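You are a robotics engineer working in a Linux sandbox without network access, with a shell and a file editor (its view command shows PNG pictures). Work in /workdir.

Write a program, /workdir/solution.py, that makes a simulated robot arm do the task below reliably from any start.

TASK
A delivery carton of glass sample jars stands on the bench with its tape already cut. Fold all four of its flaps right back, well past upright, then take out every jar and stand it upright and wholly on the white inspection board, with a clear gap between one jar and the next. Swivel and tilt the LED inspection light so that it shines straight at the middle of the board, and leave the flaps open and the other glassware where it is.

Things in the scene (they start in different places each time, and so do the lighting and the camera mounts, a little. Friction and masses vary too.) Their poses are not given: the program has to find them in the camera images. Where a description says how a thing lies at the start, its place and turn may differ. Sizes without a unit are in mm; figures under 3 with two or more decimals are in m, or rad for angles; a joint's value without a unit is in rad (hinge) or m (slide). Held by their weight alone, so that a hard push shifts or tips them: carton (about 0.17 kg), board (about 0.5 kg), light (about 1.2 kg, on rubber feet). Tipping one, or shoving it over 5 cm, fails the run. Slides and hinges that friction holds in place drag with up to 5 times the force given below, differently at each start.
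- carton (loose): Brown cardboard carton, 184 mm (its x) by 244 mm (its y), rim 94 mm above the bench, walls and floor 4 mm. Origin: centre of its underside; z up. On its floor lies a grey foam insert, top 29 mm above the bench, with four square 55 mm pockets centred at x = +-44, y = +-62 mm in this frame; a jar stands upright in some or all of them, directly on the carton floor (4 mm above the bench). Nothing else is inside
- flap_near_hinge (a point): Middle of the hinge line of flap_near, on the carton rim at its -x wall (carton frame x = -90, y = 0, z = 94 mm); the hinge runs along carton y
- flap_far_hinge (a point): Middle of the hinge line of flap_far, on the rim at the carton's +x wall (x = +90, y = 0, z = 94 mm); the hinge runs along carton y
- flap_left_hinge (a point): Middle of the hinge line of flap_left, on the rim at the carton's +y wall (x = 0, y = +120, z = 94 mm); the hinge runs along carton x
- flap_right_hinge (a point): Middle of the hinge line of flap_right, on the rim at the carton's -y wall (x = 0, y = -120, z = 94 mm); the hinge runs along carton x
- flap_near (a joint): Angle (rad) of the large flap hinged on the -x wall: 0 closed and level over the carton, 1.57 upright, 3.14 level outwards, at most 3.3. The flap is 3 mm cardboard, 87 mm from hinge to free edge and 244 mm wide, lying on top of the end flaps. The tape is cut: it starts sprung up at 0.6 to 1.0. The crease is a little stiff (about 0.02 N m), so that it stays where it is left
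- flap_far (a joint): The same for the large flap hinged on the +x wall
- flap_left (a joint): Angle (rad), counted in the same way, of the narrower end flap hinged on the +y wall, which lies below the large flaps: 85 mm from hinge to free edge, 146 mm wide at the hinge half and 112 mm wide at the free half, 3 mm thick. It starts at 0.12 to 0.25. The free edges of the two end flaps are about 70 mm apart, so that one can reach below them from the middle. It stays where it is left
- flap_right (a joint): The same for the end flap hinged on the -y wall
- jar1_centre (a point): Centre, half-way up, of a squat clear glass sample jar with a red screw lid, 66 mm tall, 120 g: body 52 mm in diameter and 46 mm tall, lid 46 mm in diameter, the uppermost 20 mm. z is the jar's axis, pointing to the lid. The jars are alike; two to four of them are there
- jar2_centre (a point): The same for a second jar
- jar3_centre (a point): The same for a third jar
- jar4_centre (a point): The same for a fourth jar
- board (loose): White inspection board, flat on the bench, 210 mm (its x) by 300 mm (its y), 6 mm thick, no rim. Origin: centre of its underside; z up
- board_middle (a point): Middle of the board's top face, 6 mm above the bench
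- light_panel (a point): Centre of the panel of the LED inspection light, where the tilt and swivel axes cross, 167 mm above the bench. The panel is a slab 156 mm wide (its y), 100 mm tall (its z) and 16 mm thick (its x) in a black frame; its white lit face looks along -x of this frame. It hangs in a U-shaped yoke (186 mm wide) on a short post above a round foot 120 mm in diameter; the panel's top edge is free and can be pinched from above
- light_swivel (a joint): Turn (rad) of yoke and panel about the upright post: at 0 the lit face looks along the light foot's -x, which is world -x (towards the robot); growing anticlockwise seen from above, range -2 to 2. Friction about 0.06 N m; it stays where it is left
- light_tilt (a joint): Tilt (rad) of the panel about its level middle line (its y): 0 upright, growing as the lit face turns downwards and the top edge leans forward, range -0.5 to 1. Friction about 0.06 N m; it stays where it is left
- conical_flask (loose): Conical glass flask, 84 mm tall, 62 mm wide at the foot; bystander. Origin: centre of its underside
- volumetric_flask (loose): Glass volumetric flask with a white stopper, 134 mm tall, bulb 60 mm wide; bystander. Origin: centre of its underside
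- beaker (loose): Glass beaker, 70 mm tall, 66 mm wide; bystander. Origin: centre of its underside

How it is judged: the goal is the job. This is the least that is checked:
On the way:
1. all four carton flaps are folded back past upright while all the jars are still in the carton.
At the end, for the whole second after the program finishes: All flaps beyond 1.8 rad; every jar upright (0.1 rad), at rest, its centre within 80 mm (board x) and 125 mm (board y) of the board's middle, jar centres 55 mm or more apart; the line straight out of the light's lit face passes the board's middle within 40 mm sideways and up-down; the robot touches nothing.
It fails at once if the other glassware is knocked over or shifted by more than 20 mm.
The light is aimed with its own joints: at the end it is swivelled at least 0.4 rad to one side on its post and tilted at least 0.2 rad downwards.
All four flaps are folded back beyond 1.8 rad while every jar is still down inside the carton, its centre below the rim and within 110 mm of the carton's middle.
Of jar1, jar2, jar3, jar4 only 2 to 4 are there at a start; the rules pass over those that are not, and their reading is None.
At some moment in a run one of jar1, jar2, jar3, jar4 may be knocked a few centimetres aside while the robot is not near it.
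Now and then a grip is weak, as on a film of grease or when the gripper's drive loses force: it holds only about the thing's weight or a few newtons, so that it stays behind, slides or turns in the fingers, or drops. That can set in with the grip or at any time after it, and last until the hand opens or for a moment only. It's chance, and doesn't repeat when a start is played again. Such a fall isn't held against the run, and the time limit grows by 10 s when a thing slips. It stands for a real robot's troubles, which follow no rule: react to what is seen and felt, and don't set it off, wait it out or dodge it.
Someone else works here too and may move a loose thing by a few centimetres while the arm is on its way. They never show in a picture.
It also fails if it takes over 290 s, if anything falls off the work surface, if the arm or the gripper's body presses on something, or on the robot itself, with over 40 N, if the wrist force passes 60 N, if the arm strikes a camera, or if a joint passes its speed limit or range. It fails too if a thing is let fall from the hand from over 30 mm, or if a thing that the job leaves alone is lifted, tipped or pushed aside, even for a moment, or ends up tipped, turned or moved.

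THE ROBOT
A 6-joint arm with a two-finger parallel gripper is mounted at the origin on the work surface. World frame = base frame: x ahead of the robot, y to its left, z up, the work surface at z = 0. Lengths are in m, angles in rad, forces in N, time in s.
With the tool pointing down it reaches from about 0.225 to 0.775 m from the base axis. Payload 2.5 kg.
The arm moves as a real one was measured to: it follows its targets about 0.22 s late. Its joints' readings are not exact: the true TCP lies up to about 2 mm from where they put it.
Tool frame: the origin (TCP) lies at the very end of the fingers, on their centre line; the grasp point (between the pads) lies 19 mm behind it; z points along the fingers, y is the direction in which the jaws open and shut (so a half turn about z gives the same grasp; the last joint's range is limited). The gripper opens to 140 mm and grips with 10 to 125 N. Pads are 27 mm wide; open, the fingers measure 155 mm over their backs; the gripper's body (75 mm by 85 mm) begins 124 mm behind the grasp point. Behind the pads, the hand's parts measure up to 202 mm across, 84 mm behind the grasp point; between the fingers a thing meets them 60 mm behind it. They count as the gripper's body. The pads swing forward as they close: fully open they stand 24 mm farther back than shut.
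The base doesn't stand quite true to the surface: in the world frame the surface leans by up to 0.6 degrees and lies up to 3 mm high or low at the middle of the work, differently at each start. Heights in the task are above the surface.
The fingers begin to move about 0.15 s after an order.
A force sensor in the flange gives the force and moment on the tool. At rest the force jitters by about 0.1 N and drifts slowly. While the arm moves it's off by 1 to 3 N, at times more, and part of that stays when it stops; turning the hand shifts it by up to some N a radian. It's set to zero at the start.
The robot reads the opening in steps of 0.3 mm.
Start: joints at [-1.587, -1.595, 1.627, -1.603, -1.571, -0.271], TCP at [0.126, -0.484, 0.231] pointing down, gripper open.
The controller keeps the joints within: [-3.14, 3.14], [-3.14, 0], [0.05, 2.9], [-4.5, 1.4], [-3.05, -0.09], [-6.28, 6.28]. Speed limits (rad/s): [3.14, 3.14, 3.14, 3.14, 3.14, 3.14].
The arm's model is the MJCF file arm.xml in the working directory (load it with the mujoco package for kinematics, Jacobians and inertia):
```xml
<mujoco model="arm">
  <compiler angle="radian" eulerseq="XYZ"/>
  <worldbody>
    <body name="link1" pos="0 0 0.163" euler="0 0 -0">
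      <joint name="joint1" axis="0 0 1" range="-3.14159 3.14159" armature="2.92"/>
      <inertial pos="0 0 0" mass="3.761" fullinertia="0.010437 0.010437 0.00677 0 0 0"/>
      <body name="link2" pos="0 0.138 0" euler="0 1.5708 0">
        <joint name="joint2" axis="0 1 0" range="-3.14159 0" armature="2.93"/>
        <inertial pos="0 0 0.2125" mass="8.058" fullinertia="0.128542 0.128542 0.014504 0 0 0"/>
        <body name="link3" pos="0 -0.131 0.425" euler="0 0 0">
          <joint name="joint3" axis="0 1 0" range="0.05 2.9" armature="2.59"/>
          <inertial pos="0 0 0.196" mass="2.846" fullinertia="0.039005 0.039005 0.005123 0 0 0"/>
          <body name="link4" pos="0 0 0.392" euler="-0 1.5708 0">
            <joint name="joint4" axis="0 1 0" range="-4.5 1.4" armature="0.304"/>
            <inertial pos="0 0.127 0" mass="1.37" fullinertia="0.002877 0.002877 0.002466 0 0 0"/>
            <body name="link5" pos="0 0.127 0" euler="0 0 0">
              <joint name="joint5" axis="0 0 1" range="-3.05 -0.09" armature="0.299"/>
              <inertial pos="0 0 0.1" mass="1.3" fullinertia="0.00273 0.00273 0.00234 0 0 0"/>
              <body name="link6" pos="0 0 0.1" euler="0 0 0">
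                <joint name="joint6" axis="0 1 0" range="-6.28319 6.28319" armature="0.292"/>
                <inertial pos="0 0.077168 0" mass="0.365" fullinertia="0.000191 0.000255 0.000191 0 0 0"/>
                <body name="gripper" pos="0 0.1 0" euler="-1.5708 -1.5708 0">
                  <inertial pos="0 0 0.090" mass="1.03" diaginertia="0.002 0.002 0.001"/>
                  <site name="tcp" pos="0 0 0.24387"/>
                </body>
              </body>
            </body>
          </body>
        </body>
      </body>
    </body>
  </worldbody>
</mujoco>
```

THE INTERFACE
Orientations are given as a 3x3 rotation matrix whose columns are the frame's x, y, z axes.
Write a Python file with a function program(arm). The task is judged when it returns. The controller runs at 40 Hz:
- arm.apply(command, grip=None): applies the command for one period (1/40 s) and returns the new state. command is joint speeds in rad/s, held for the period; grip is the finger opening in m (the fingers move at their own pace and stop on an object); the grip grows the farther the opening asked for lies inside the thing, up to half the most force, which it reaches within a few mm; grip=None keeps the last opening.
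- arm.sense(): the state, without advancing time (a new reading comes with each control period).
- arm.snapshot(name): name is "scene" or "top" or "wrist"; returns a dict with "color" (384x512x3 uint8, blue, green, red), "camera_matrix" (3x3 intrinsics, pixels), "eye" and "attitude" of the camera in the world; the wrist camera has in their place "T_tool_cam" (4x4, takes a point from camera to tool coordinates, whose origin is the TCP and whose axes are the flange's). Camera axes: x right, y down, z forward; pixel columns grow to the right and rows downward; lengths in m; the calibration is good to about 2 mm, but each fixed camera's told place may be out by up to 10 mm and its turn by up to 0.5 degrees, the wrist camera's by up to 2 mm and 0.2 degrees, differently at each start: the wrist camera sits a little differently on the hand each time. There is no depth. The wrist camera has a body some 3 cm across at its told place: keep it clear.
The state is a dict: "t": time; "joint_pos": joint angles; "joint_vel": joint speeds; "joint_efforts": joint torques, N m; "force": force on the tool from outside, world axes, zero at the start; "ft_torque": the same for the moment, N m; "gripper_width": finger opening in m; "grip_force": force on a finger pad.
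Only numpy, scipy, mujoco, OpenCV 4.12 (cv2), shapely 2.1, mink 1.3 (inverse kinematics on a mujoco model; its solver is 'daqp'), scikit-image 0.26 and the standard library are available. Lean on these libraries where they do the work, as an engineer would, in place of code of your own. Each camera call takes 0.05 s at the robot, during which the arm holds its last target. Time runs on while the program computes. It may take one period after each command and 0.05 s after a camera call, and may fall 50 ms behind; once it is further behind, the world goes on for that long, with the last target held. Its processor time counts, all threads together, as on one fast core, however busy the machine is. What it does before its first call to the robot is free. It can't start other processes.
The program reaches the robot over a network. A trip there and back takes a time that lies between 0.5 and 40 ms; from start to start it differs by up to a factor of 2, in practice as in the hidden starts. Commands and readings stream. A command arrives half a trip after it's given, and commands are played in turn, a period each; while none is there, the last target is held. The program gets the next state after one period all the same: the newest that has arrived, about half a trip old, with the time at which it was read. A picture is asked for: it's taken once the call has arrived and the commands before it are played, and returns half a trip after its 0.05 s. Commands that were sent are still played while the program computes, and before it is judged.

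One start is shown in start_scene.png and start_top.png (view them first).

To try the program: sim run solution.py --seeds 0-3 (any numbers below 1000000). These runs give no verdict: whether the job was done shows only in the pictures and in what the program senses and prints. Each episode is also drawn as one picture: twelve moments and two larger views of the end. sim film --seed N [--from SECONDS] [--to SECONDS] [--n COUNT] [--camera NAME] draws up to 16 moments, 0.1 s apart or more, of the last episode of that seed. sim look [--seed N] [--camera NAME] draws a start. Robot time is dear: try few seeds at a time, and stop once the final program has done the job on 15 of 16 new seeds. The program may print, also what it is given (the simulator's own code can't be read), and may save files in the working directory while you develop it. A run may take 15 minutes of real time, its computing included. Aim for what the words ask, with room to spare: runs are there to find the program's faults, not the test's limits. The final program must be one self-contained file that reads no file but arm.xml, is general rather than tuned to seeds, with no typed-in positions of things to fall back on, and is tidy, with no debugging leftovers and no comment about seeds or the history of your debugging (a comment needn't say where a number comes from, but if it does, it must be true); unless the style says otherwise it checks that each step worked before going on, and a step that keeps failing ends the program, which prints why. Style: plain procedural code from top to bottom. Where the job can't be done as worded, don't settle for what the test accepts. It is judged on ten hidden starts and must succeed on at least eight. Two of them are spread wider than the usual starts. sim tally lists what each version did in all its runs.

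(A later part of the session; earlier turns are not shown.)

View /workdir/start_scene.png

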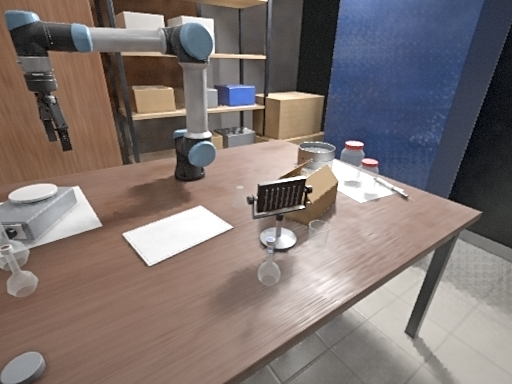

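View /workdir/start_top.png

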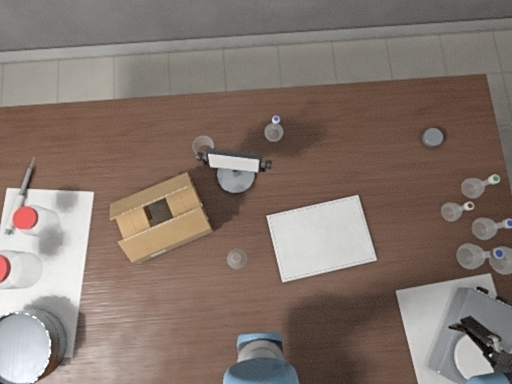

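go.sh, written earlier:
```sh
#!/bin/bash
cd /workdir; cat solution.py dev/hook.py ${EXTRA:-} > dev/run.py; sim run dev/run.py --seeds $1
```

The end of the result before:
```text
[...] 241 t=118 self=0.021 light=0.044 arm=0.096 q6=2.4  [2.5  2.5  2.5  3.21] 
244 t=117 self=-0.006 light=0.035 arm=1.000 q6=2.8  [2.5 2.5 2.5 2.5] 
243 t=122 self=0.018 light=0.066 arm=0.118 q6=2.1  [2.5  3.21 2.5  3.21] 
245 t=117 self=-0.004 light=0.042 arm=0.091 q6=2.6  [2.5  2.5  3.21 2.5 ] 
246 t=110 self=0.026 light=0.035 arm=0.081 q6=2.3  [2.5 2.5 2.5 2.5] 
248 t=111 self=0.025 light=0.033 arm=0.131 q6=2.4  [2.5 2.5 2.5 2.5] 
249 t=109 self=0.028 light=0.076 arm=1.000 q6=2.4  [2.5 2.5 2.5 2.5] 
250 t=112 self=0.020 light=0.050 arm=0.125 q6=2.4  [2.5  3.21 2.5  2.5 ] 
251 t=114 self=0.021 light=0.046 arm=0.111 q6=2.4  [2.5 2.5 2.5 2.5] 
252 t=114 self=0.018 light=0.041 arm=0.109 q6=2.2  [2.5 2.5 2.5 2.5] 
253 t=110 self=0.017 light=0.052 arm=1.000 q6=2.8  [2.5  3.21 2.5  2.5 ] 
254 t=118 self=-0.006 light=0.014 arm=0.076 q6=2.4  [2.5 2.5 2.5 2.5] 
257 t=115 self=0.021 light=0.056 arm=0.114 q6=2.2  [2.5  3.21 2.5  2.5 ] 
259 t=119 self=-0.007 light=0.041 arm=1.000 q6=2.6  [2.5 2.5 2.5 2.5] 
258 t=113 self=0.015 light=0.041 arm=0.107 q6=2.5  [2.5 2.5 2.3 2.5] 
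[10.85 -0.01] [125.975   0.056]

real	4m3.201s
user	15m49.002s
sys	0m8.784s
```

```bash
cd /workdir && wc -l solution.py && sed -n 1,520p solution.py
```

```bash
cd /workdir && sed -n 520,1200p solution.py
```

```bash
cd /workdir && cat dev/kin.py dev/go.sh dev/hook.py dev/drop.py; ls dev; sim tally
```

```text
1406 solution.py
"""Open a carton, stand its sample jars on the inspection board and aim the light at the board.

The top camera finds things roughly; the wrist camera measures each one again just before it is
touched and checks the result afterwards.  Lengths are in m, angles in rad, forces in N.
"""
import cv2
import mink
import mujoco
import numpy as np
import shapely
from scipy import ndimage, optimize
from scipy.spatial.transform import Rotation, Slerp
from skimage.feature import peak_local_max

# Robot
DT = 1 / 40
OPEN, SHUT = 0.14, 0.0
FAST, SLOW = 0.5, 0.09            # TCP speeds
TURN_SPEED, JOINT_SPEED = 2.0, 2.0
SAFE_Z = 0.27                     # TCP height that clears everything in the work area
MARGIN = 0.012                    # clearance wanted when choosing among poses
# Parts of the wrist picture that the open hand leaves free, and the hand at any opening.
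FREE_OPEN = shapely.Polygon([(0, 0), (511, 0), (511, 265), (470, 250), (380, 210), (370, 270),
                             (405, 295), (330, 370), (200, 370), (118, 290), (155, 270),
                             (155, 210), (50, 245), (0, 265)])
FREE_ALWAYS = shapely.box(0, 0, 511, 203)

# Carton: x, y, z, yaw and the four flap angles.  Flaps: facing, hinge offset, length.
RIM, FOAM_TOP = 0.094, 0.029
FLAPS = [(np.pi, 0.090, 0.087), (0.0, 0.090, 0.087),
         (np.pi / 2, 0.120, 0.085), (-np.pi / 2, 0.120, 0.085)]
FLAP_NAMES = ["near", "far", "left", "right"]
END_FLAP_SHUT = 0.12
FOLDS = [2.5, 2.3, 3.21, 2.1]     # by preference; a flap folded flat passes under the light's yoke
LEAST_FOLD = 1.95
POCKETS = np.array([[x, y, 0.004] for x in (-0.044, 0.044) for y in (-0.062, 0.062)])

# Jars
JAR_RADIUS, JAR_HEIGHT, LID_RADIUS, LID_HEIGHT = 0.026, 0.066, 0.023, 0.020
JAR_GRIP_Z = 0.029                # TCP above the underside of a standing jar
JAR_OPENING, TIGHT_OPENING, JAR_SQUEEZE = 0.078, 0.063, 0.03
MOST_LEAN = 0.85                  # of the hand from upright while it takes or leaves a jar
CARRY_SPEED = 0.21
CARRY_Z = 0.14                    # lowest TCP height at which a held jar clears the low glassware

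# Board: x, y, z, yaw.  Light: x, y, z, swivel, tilt.
BOARD_TOP = 0.006
SPOTS = np.array([[x, y] for x in (-0.042, 0.042) for y in (-0.068, 0.068)])
PANEL_Z = 0.167
AIM_TOLERANCE, WORST_AIM = 0.016, 0.03
LEAST_SWIVEL = 0.45
MOST_SHIFT = 0.038                # of the light's foot, to gain swivel

# Plan view of the bench made from the top camera.
CELL = 0.004
PLAN_X, PLAN_Y = np.arange(0.10, 0.95, CELL), np.arange(-0.62, 0.62, CELL)

MODEL = mujoco.MjModel.from_xml_path("arm.xml")
KINEMATICS = mink.Configuration(MODEL)
TCP_TASK = mink.FrameTask("tcp", "site", position_cost=1.0, orientation_cost=0.3)
JOINT_LIMITS = [mink.ConfigurationLimit(MODEL)]

robot = {}   # the arm, its joint target and the wrist camera's mount
scene = {}   # latest estimates of the carton, board, light and glassware


# ---------------------------------------------------------------- geometry

def rot(axes, *angles):
    return Rotation.from_euler(axes, angles if len(axes) > 1 else angles[0]).as_matrix()


def pose(position, rotation=np.eye(3)):
    T = np.eye(4)
    T[:3, :3], T[:3, 3] = rotation, position
    return T


def frame_of(thing):
    return pose(thing[:3], rot("z", thing[3]))


def panel_frame(light):
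    return pose(light[:3] + [0, 0, PANEL_Z], rot("ZY", light[3], -light[4]))


def to_world(T, points):
    return np.asarray(points) @ T[:3, :3].T + T[:3, 3]


def to_local(T, points):
    return (np.asarray(points) - T[:3, 3]) @ T[:3, :3]


def down(yaw):
    """Tool pointing down, with the wrist camera on the side that yaw points to."""
    return rot("z", yaw) @ np.diag([1.0, -1.0, -1.0])


def at_height(T, z):
    return pose([T[0, 3], T[1, 3], z], T[:3, :3])


def backed_off(T, distance):
    return T @ pose([0, 0, -distance])


def turn_between(A, B):
    return Rotation.from_matrix(A[:3, :3].T @ B[:3, :3]).magnitude()


def wrap(angle):
    return (angle + np.pi) % (2 * np.pi) - np.pi


def rectangle(half_x, half_y, z=0.0):
    return np.array([[half_x, half_y, z], [-half_x, half_y, z],
                     [-half_x, -half_y, z], [half_x, -half_y, z]])


def circle(radius, z, count=24):
    a = np.linspace(0, 2 * np.pi, count, endpoint=False)
    return np.c_[radius * np.cos(a), radius * np.sin(a), np.full(count, z)]


def grid(xs, ys, zs, step=0.012):
    """Points filling the box that spans the three ranges."""
    axes = [np.linspace(a, b, int(np.ceil(abs(b - a) / step)) + 1) for a, b in (xs, ys, zs)]
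    return np.stack(np.meshgrid(*axes), axis=-1).reshape(-1, 3)


# ---------------------------------------------------------------- clearances

def solid(T, centre, half, round_=False):
    """A box, or a cylinder about z, placed in frame T."""
    return T @ pose(centre), np.array(half), round_


def gap(points, solids):
    """Least distance from the points to the solids, negative inside one."""
    least = 1.0
    low, high = points.min(axis=0), points.max(axis=0)
    for T, half, round_ in solids:
        if np.linalg.norm(T[:3, 3] - np.clip(T[:3, 3], low, high)) > np.linalg.norm(half) + 0.04:
            continue
        p = abs(to_local(T, points))
        if round_:
            p[:, 0], p[:, 1] = np.hypot(p[:, 0], p[:, 1]), 0
        d = p - half
        least = min(least, (np.linalg.norm(d.clip(0), axis=1) + d.max(axis=1).clip(None, 0)).min())
    return least


def hand_points(poses, opening):
    """Points on the fingers, links, body and camera of the hand at each of the poses."""
    y = opening / 2
    tip = np.sqrt(0.1 ** 2 - (y - 0.005) ** 2) - 0.1
    knuckle = max(0.065, y + 0.031)
    side = [grid((-0.0135, 0.0135), (y, y + 0.0075), (tip - 0.07, tip)),
            grid((-0.019, 0.019), (y, y + 0.031), (tip - 0.1, tip - 0.072), 0.02),
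            grid((-0.019, 0.019), (knuckle - 0.02, knuckle), (-0.18, -0.135), 0.025),
            grid((-0.038, 0.038), (0.02, 0.043), (-0.38, -0.143), 0.04)]
    camera = grid((0.06, 0.095), (-0.02, 0.02), (-0.24, -0.205), 0.02)
    points = np.vstack(side + [part * [1, -1, 1] for part in side] + [camera])
    return np.vstack([to_world(T, points) for T in poses])


def flap_frame(carton, k):
    """Origin at the middle of the hinge, x out of the carton, z up."""
    facing, offset, _ = FLAPS[k]
    return frame_of(carton) @ pose([0, 0, 0], rot("z", facing)) @ pose([offset, 0, RIM])


def flap_plate(carton, k, angle):
    """Frame of the flap itself: x runs from the hinge to the free edge."""
    return flap_frame(carton, k) @ pose([0, 0, 0], rot("y", angle - np.pi))


def flap_parts(k):
    """The flap as rectangles: from and to along it, and half the width."""
    return [(0, 0.087, 0.122)] if k < 2 else [(0, 0.0425, 0.073), (0.0425, 0.085, 0.056)]


def flap_points(carton, k, angles):
    points = np.vstack([grid((a, b), (-w, w), (0, 0)) for a, b, w in flap_parts(k)])
    return np.vstack([to_world(flap_plate(carton, k, angle), points) for angle in angles])


def carton_solids(carton):
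    solids = []
    for k in range(4):
        solids.append(solid(flap_frame(carton, k), [0, 0, -RIM / 2],
                            [0.002, 0.122 if k < 2 else 0.092, RIM / 2]))
        solids += [solid(flap_plate(carton, k, carton[4 + k]), [(a + b) / 2, 0, 0],
                         [(b - a) / 2, w, 0.002]) for a, b, w in flap_parts(k)]
    return solids


def head_solids(light, swivels):
    """The light's yoke, knobs and panel at each of the swivel angles."""
    solids = []
    for swivel in swivels:
        turned = np.r_[light[:3], swivel, light[4]]
        solids += [solid(frame_of(turned), [0, 0, 0.145], [0.009, 0.093, 0.036]),
                   solid(frame_of(turned), [0, 0, PANEL_Z], [0.015, 0.110, 0.015]),
                   solid(panel_frame(turned), [0.002, 0, 0], [0.011, 0.078, 0.05])]
    return solids


def light_solids(light, swivels=None):
    foot = frame_of(light)
    return [solid(foot, [0, 0, 0.008], [0.06, 0.06, 0.008], True),
            solid(foot, [0, 0, 0.055], [0.017, 0.017, 0.055], True),
            *head_solids(light, [light[3]] if swivels is None else swivels)]


def jar_solids(jars):
    half = [JAR_RADIUS, JAR_RADIUS, JAR_HEIGHT / 2]
    return [solid(jar, [0, 0, JAR_HEIGHT / 2], half, True) for jar in jars]


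def glass_solids():
    bodies = [solid(pose([*xy, 0]), [0, 0, 0.042], [0.035, 0.035, 0.042], True)
              for xy in scene["glass"]]
    return bodies + [solid(pose([*xy, 0]), [0, 0, 0.068], [0.015, 0.015, 0.068], True)
                     for xy in scene["necks"]]


def obstacles(jars, flaps_give=False):
    carton = np.r_[scene["carton"][:4], [np.pi] * 4] if flaps_give else scene["carton"]
    return carton_solids(carton) + light_solids(scene["light"]) + glass_solids() + jar_solids(jars)


def sweep(start, end, step=0.12):
    return np.linspace(start, end, int(abs(end - start) / step) + 2)


# ---------------------------------------------------------------- motion

def forward(q):
    KINEMATICS.update(np.asarray(q))
    return KINEMATICS.get_transform_frame_to_world("tcp", "site").as_matrix()


def here():
    return forward(robot["q"])


def inverse(T, q):
    """Joint angles near q that put the TCP at T, or None."""
    KINEMATICS.update(q)
    TCP_TASK.set_target(mink.SE3.from_matrix(T))
    for _ in range(25):
        if np.linalg.norm(TCP_TASK.compute_error(KINEMATICS)) < 5e-5:
            return KINEMATICS.q.copy()
        step = mink.solve_ik(KINEMATICS, [TCP_TASK], 1.0, "daqp", 1e-6, limits=JOINT_LIMITS)
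        KINEMATICS.integrate_inplace(step / max(1.0, abs(step).max() / 0.5), 1.0)
    return None


def posture(T):
    """Elbow-up joint angles for T, well away from a stretched or folded arm, or None."""
    bearing = np.arctan2(T[1, 3], T[0, 3]) - 0.28
    spin = bearing - np.arctan2(T[1, 0] + T[0, 1], T[0, 0] - T[1, 1])
    spin = robot["q"][5] + wrap(spin - robot["q"][5])
    if abs(spin) > 4.5:
        spin = wrap(spin)
    q = inverse(T, np.array([bearing, -1.5, 1.6, -1.67, -1.57, spin]))
    return q if q is not None and 0.3 < q[2] < 2.6 and -2.7 < q[4] < -0.45 else None


def reachable(*poses):
    return all(posture(T) is not None for T in poses)


def step(q, grip=None):
    speed = np.clip((q - robot["q"]) / DT, -2.5, 2.5)
    robot["q"] = robot["q"] + speed * DT
    return robot["arm"].apply(speed, grip)


def wait(seconds, grip=None):
    for _ in range(round(seconds / DT)):
        state = step(robot["q"], grip)
    return state


def ease_fingers(start, end, seconds):
    for opening in np.linspace(start, end, round(seconds / DT)):
        step(robot["q"], opening)


def settle():
    """Wait until the arm has caught up with its target."""
    for _ in range(40):
        state = step(robot["q"])
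        if abs(state["joint_pos"] - robot["q"]).max() < 0.001:
            break
    return state


def trajectory(legs):
    """Smooth joint targets, one a period, along straight legs given as (pose, speed)."""
    times, joints, start = [0.0], [robot["q"]], here()
    for goal, speed in legs:
        length, turn = np.linalg.norm(goal[:3, 3] - start[:3, 3]), turn_between(start, goal)
        count = int(max(length / 0.02, turn / 0.1)) + 1
        turning = Slerp([0, 1], Rotation.from_matrix([start[:3, :3], goal[:3, :3]]))
        period = max(length / speed, turn / min(TURN_SPEED, 8 * speed), 1e-4) / count
        for s in np.arange(1, count + 1) / count:
            T = pose(start[:3, 3] * (1 - s) + goal[:3, 3] * s, turning(s).as_matrix())
            q = inverse(T, joints[-1])
            if q is None:
                raise RuntimeError(f"the arm cannot reach {T[:3, 3].round(3)}")
            times.append(times[-1] + max(period, abs(q - joints[-1]).max() / JOINT_SPEED))
            joints.append(q)
        start = goal
    window = np.hanning(17 if max(speed for _, speed in legs) > 0.2 else 9)
    ticks = np.arange(-len(window) + 2, times[-1] / DT + len(window)) * DT
    return np.transpose([np.convolve(np.interp(ticks, times, column), window / window.sum(), "valid")
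                         for column in np.transpose(joints)])


def move(legs, grip=None, limit=15.0, alarm=None):
    """Follow the legs.  Stops and returns False on a push over the limit or on alarm(state)."""
    path = trajectory(legs)
    first = robot["arm"].sense()
    start = forward(first["joint_pos"])
    for i in range(len(path) + 40):
        state = step(path[min(i, len(path) - 1)], grip)
        # The force reading's zero shifts as the hand turns.
        allowed = limit + 12 * min(turn_between(start, forward(state["joint_pos"])), 2.0)
        robot["pushed"] = np.linalg.norm(state["force"] - first["force"]) > allowed
        if robot["pushed"] or (alarm and alarm(state)):
            for _ in range(8):
                step(state["joint_pos"])
            settle()
            return False
        if i >= len(path) and abs(state["joint_pos"] - path[-1]).max() < 0.001:
            break
    return True


def overhead_of(T):
    """The pose at the safe height over T, drawn in towards the base if need be; or None."""
    inward = -np.r_[T[:2, 3], 0] / np.linalg.norm(T[:2, 3])
    for distance in np.arange(0, 0.09, 0.02):
        over = pose(distance * inward) @ at_height(T, max(T[2, 3], SAFE_Z))
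        if reachable(over):
            return over
    return None


def travel(goal, grip):
    """Go to a pose by way of the safe height, setting the fingers once they are clear."""
    start, end = overhead_of(here()), overhead_of(goal)
    if end is None:
        raise RuntimeError(f"no way for the arm to {goal[:3, 3].round(3)}")
    if start is None:
        start = at_height(here(), max(here()[2, 3], SAFE_Z))
    if here()[2, 3] < SAFE_Z - 0.03:
        move([(start, FAST)], limit=30.0)
    between = [forward(q) for q in np.linspace(robot["q"], posture(end), 9)]
    legs = [(at_height(T, max(T[2, 3], SAFE_Z)), FAST) for T in between] + [(goal, 0.3)]
    if not move(legs, grip, limit=25.0):
        raise RuntimeError("the arm met something on its way")


# ---------------------------------------------------------------- cameras

def picture(name="wrist"):
    state = robot["arm"].sense()
    shot = robot["arm"].snapshot(name)
    if name == "wrist":
        robot["mount"] = shot["T_tool_cam"]
        camera = forward(state["joint_pos"]) @ shot["T_tool_cam"]
    else:
        camera = pose(shot["eye"], shot["attitude"])
    return {"image": shot["color"], "K": shot["camera_matrix"], "camera": camera,
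            "free": FREE_OPEN if state["gripper_width"] > OPEN - 0.005 else FREE_ALWAYS}


def project(view, points):
    p = to_local(view["camera"], points) @ view["K"].T
    return p[..., :2] / p[..., 2:]


def back_project(view, pixel, z):
    eye = view["camera"][:3, 3]
    ray = view["camera"][:3, :3] @ np.linalg.solve(view["K"], [*pixel, 1.0])
    return eye + ray * (z - eye[2]) / ray[2]


def silhouette(view, points):
    return shapely.convex_hull(shapely.multipoints(project(view, points)))


def look_pose(target, distance, yaw, lean):
    """Hand pose that shows the target in the part of the picture above the fingers."""
    R = rot("ZY", yaw, -lean) @ down(0)
    sight = R @ robot["mount"][:3, :3] @ [0, -0.14, 0.99]
    return pose(target - distance * sight - R @ robot["mount"][:3, 3], R)


def look(target, distance, yaw, leans):
    """Take a wrist picture of the target with the first of the leans that the arm can reach."""
    for turn in (0.0, 0.25, -0.25):
        for lean in leans:
            T = look_pose(np.asarray(target), distance, yaw + turn, lean)
            if reachable(T, at_height(T, max(T[2, 3], SAFE_Z))):
                travel(T, OPEN)
                return picture()
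    raise RuntimeError(f"the wrist camera cannot get a view of {np.round(target, 3)}")


def hue_saturation_value(image):
    """Hue in degrees from -180 to 180, red at 0; saturation and value from 0 to 1."""
    smooth = cv2.GaussianBlur(image.astype(np.float32) / 255, (0, 0), 0.7)
    hue, saturation, value = cv2.split(cv2.cvtColor(smooth, cv2.COLOR_BGR2HSV))
    return (hue + 180) % 360 - 180, saturation, value


def bench_hue(image):
    """Hue of the bench, from a picture that shows mostly bench."""
    hue, saturation, value = hue_saturation_value(image)
    return np.median(hue[(saturation > 0.25) & (value > 0.25)])


def cardboard(image, bench):
    """Pixels that are distinctly more yellow than the bench's hue."""
    hue, saturation, value = hue_saturation_value(image)
    return ((hue > bench + 5) & (hue < bench + 40) & (saturation > 0.16)
            & (saturation * value > 0.07))


def red_blobs(view, least_area=60):
    """Convex outlines of the patches that are as red as a jar's lid."""
    hue, saturation, value = hue_saturation_value(view["image"])
    red = (hue > -25) & (hue < 6) & (saturation > 0.35) & (value > 0.15)
    red = cv2.morphologyEx(red.astype(np.uint8), cv2.MORPH_OPEN, np.ones((3, 3), np.uint8))
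    contours, _ = cv2.findContours(red, cv2.RETR_EXTERNAL, cv2.CHAIN_APPROX_SIMPLE)
    return [shapely.multipoints(c[:, 0]).convex_hull.buffer(0.5, quad_segs=1) for c in contours
            if cv2.contourArea(c) > least_area]


# ---------------------------------------------------------------- first survey, from the top camera

def plan_view(view, z):
    x, y = np.meshgrid(PLAN_X, PLAN_Y, indexing="ij")
    pixels = project(view, np.dstack([x, y, np.full_like(x, z)])).astype(np.float32)
    return cv2.remap(cv2.GaussianBlur(view["image"], (0, 0), 0.8), pixels, None, cv2.INTER_LINEAR)


def shape_response(image, inside, around, yaw=0.0):
    """Mean of the image inside a shape less its mean around it, for every place of the shape."""
    x, y = np.mgrid[-50:51, -50:51] * CELL
    u, v = x * np.cos(yaw) + y * np.sin(yaw), y * np.cos(yaw) - x * np.sin(yaw)
    inner = inside(u, v)
    ring = around(u, v) & ~inner
    return cv2.filter2D(image.astype(np.float32), -1, inner / inner.sum() - ring / ring.sum(),
                        borderType=cv2.BORDER_CONSTANT)


def find_shape(name, mask, inside, around, yaws):
    responses = np.array([shape_response(mask, inside, around, yaw) for yaw in yaws])
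    k, row, column = np.unravel_index(responses.argmax(), responses.shape)
    if responses.max() < 0.35:
        raise RuntimeError(f"the top camera does not show the {name}")
    return np.array([PLAN_X[row], PLAN_Y[column], 0.0, yaws[k]])


def find_peaks(image, threshold):
    peaks = peak_local_max(image, 12, threshold_abs=threshold, exclude_border=False)
    return np.c_[PLAN_X[peaks[:, 0]], PLAN_Y[peaks[:, 1]]]


def survey():
    """Rough places of the board, carton, light and glassware."""
    view = picture("top")
    yaws = np.arange(-1.55, 1.6, 0.07)

    def box(a, b):
        return lambda u, v: (abs(u) < a) & (abs(v) < b)

    def disc(radius, cut=1.0):
        return lambda u, v: (np.hypot(u, v) < radius) & (u < cut)

    _, saturation, value = hue_saturation_value(plan_view(view, BOARD_TOP))
    white = (saturation < 0.18) & (value > 1.35 * np.median(value))
    scene["board"] = find_shape("board", white, box(0.105, 0.15), box(0.125, 0.17), yaws)

    plan = plan_view(view, 0.11)
    brown = cardboard(plan, bench_hue(plan))
    carton = find_shape("carton", brown, box(0.095, 0.125), box(0.125, 0.155), yaws)
    scene["carton"] = np.r_[carton, 0.8, 0.8, END_FLAP_SHUT, END_FLAP_SHUT]

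    # Only the near half of the light's foot shows; the panel hides the rest.
    blue, _, red = cv2.split(plan_view(view, 0.012).astype(np.float32))
    foot = find_shape("light", blue > 0.92 * red, disc(0.06, 0.01), disc(0.08, 0.0), [0.0])
    scene["light"] = np.r_[foot, 0.0]

    # Glass shows as a pale disc on the bench, and the tall flask's stopper has a blue top.
    _, saturation, _ = hue_saturation_value(plan_view(view, 0.035))
    usual = cv2.medianBlur((saturation * 255).astype(np.uint8), 41) / 255
    pale = np.clip(1 - saturation / (usual + 0.02), 0, 0.5)
    known = shapely.union_all([
        silhouette(view, to_world(frame_of(scene["board"]), rectangle(0.115, 0.16))),
        silhouette(view, to_world(frame_of(carton), rectangle(0.1, 0.13, RIM))),
        silhouette(view, to_world(frame_of(foot), np.r_[rectangle(0.02, 0.1, PANEL_Z),
                                                        circle(0.07, 0)]))])
    scene["glass"] = [xy for xy in find_peaks(shape_response(pale, disc(0.03), disc(0.055)), 0.15)
                      if not known.contains(shapely.Point(project(view, [*xy, 0.035])))]
    blue, _, red = cv2.split(plan_view(view, 0.134).astype(np.float32))
    scene["necks"] = [xy for xy in find_peaks(blue - red, 22) if np.linalg.norm(xy) > 0.3]
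    scene["red_clutter"] = shapely.union_all(
        [blob.buffer(5) for blob in red_blobs(view, 10) if not blob.intersects(known)])


# ---------------------------------------------------------------- board and light: edge fits
```

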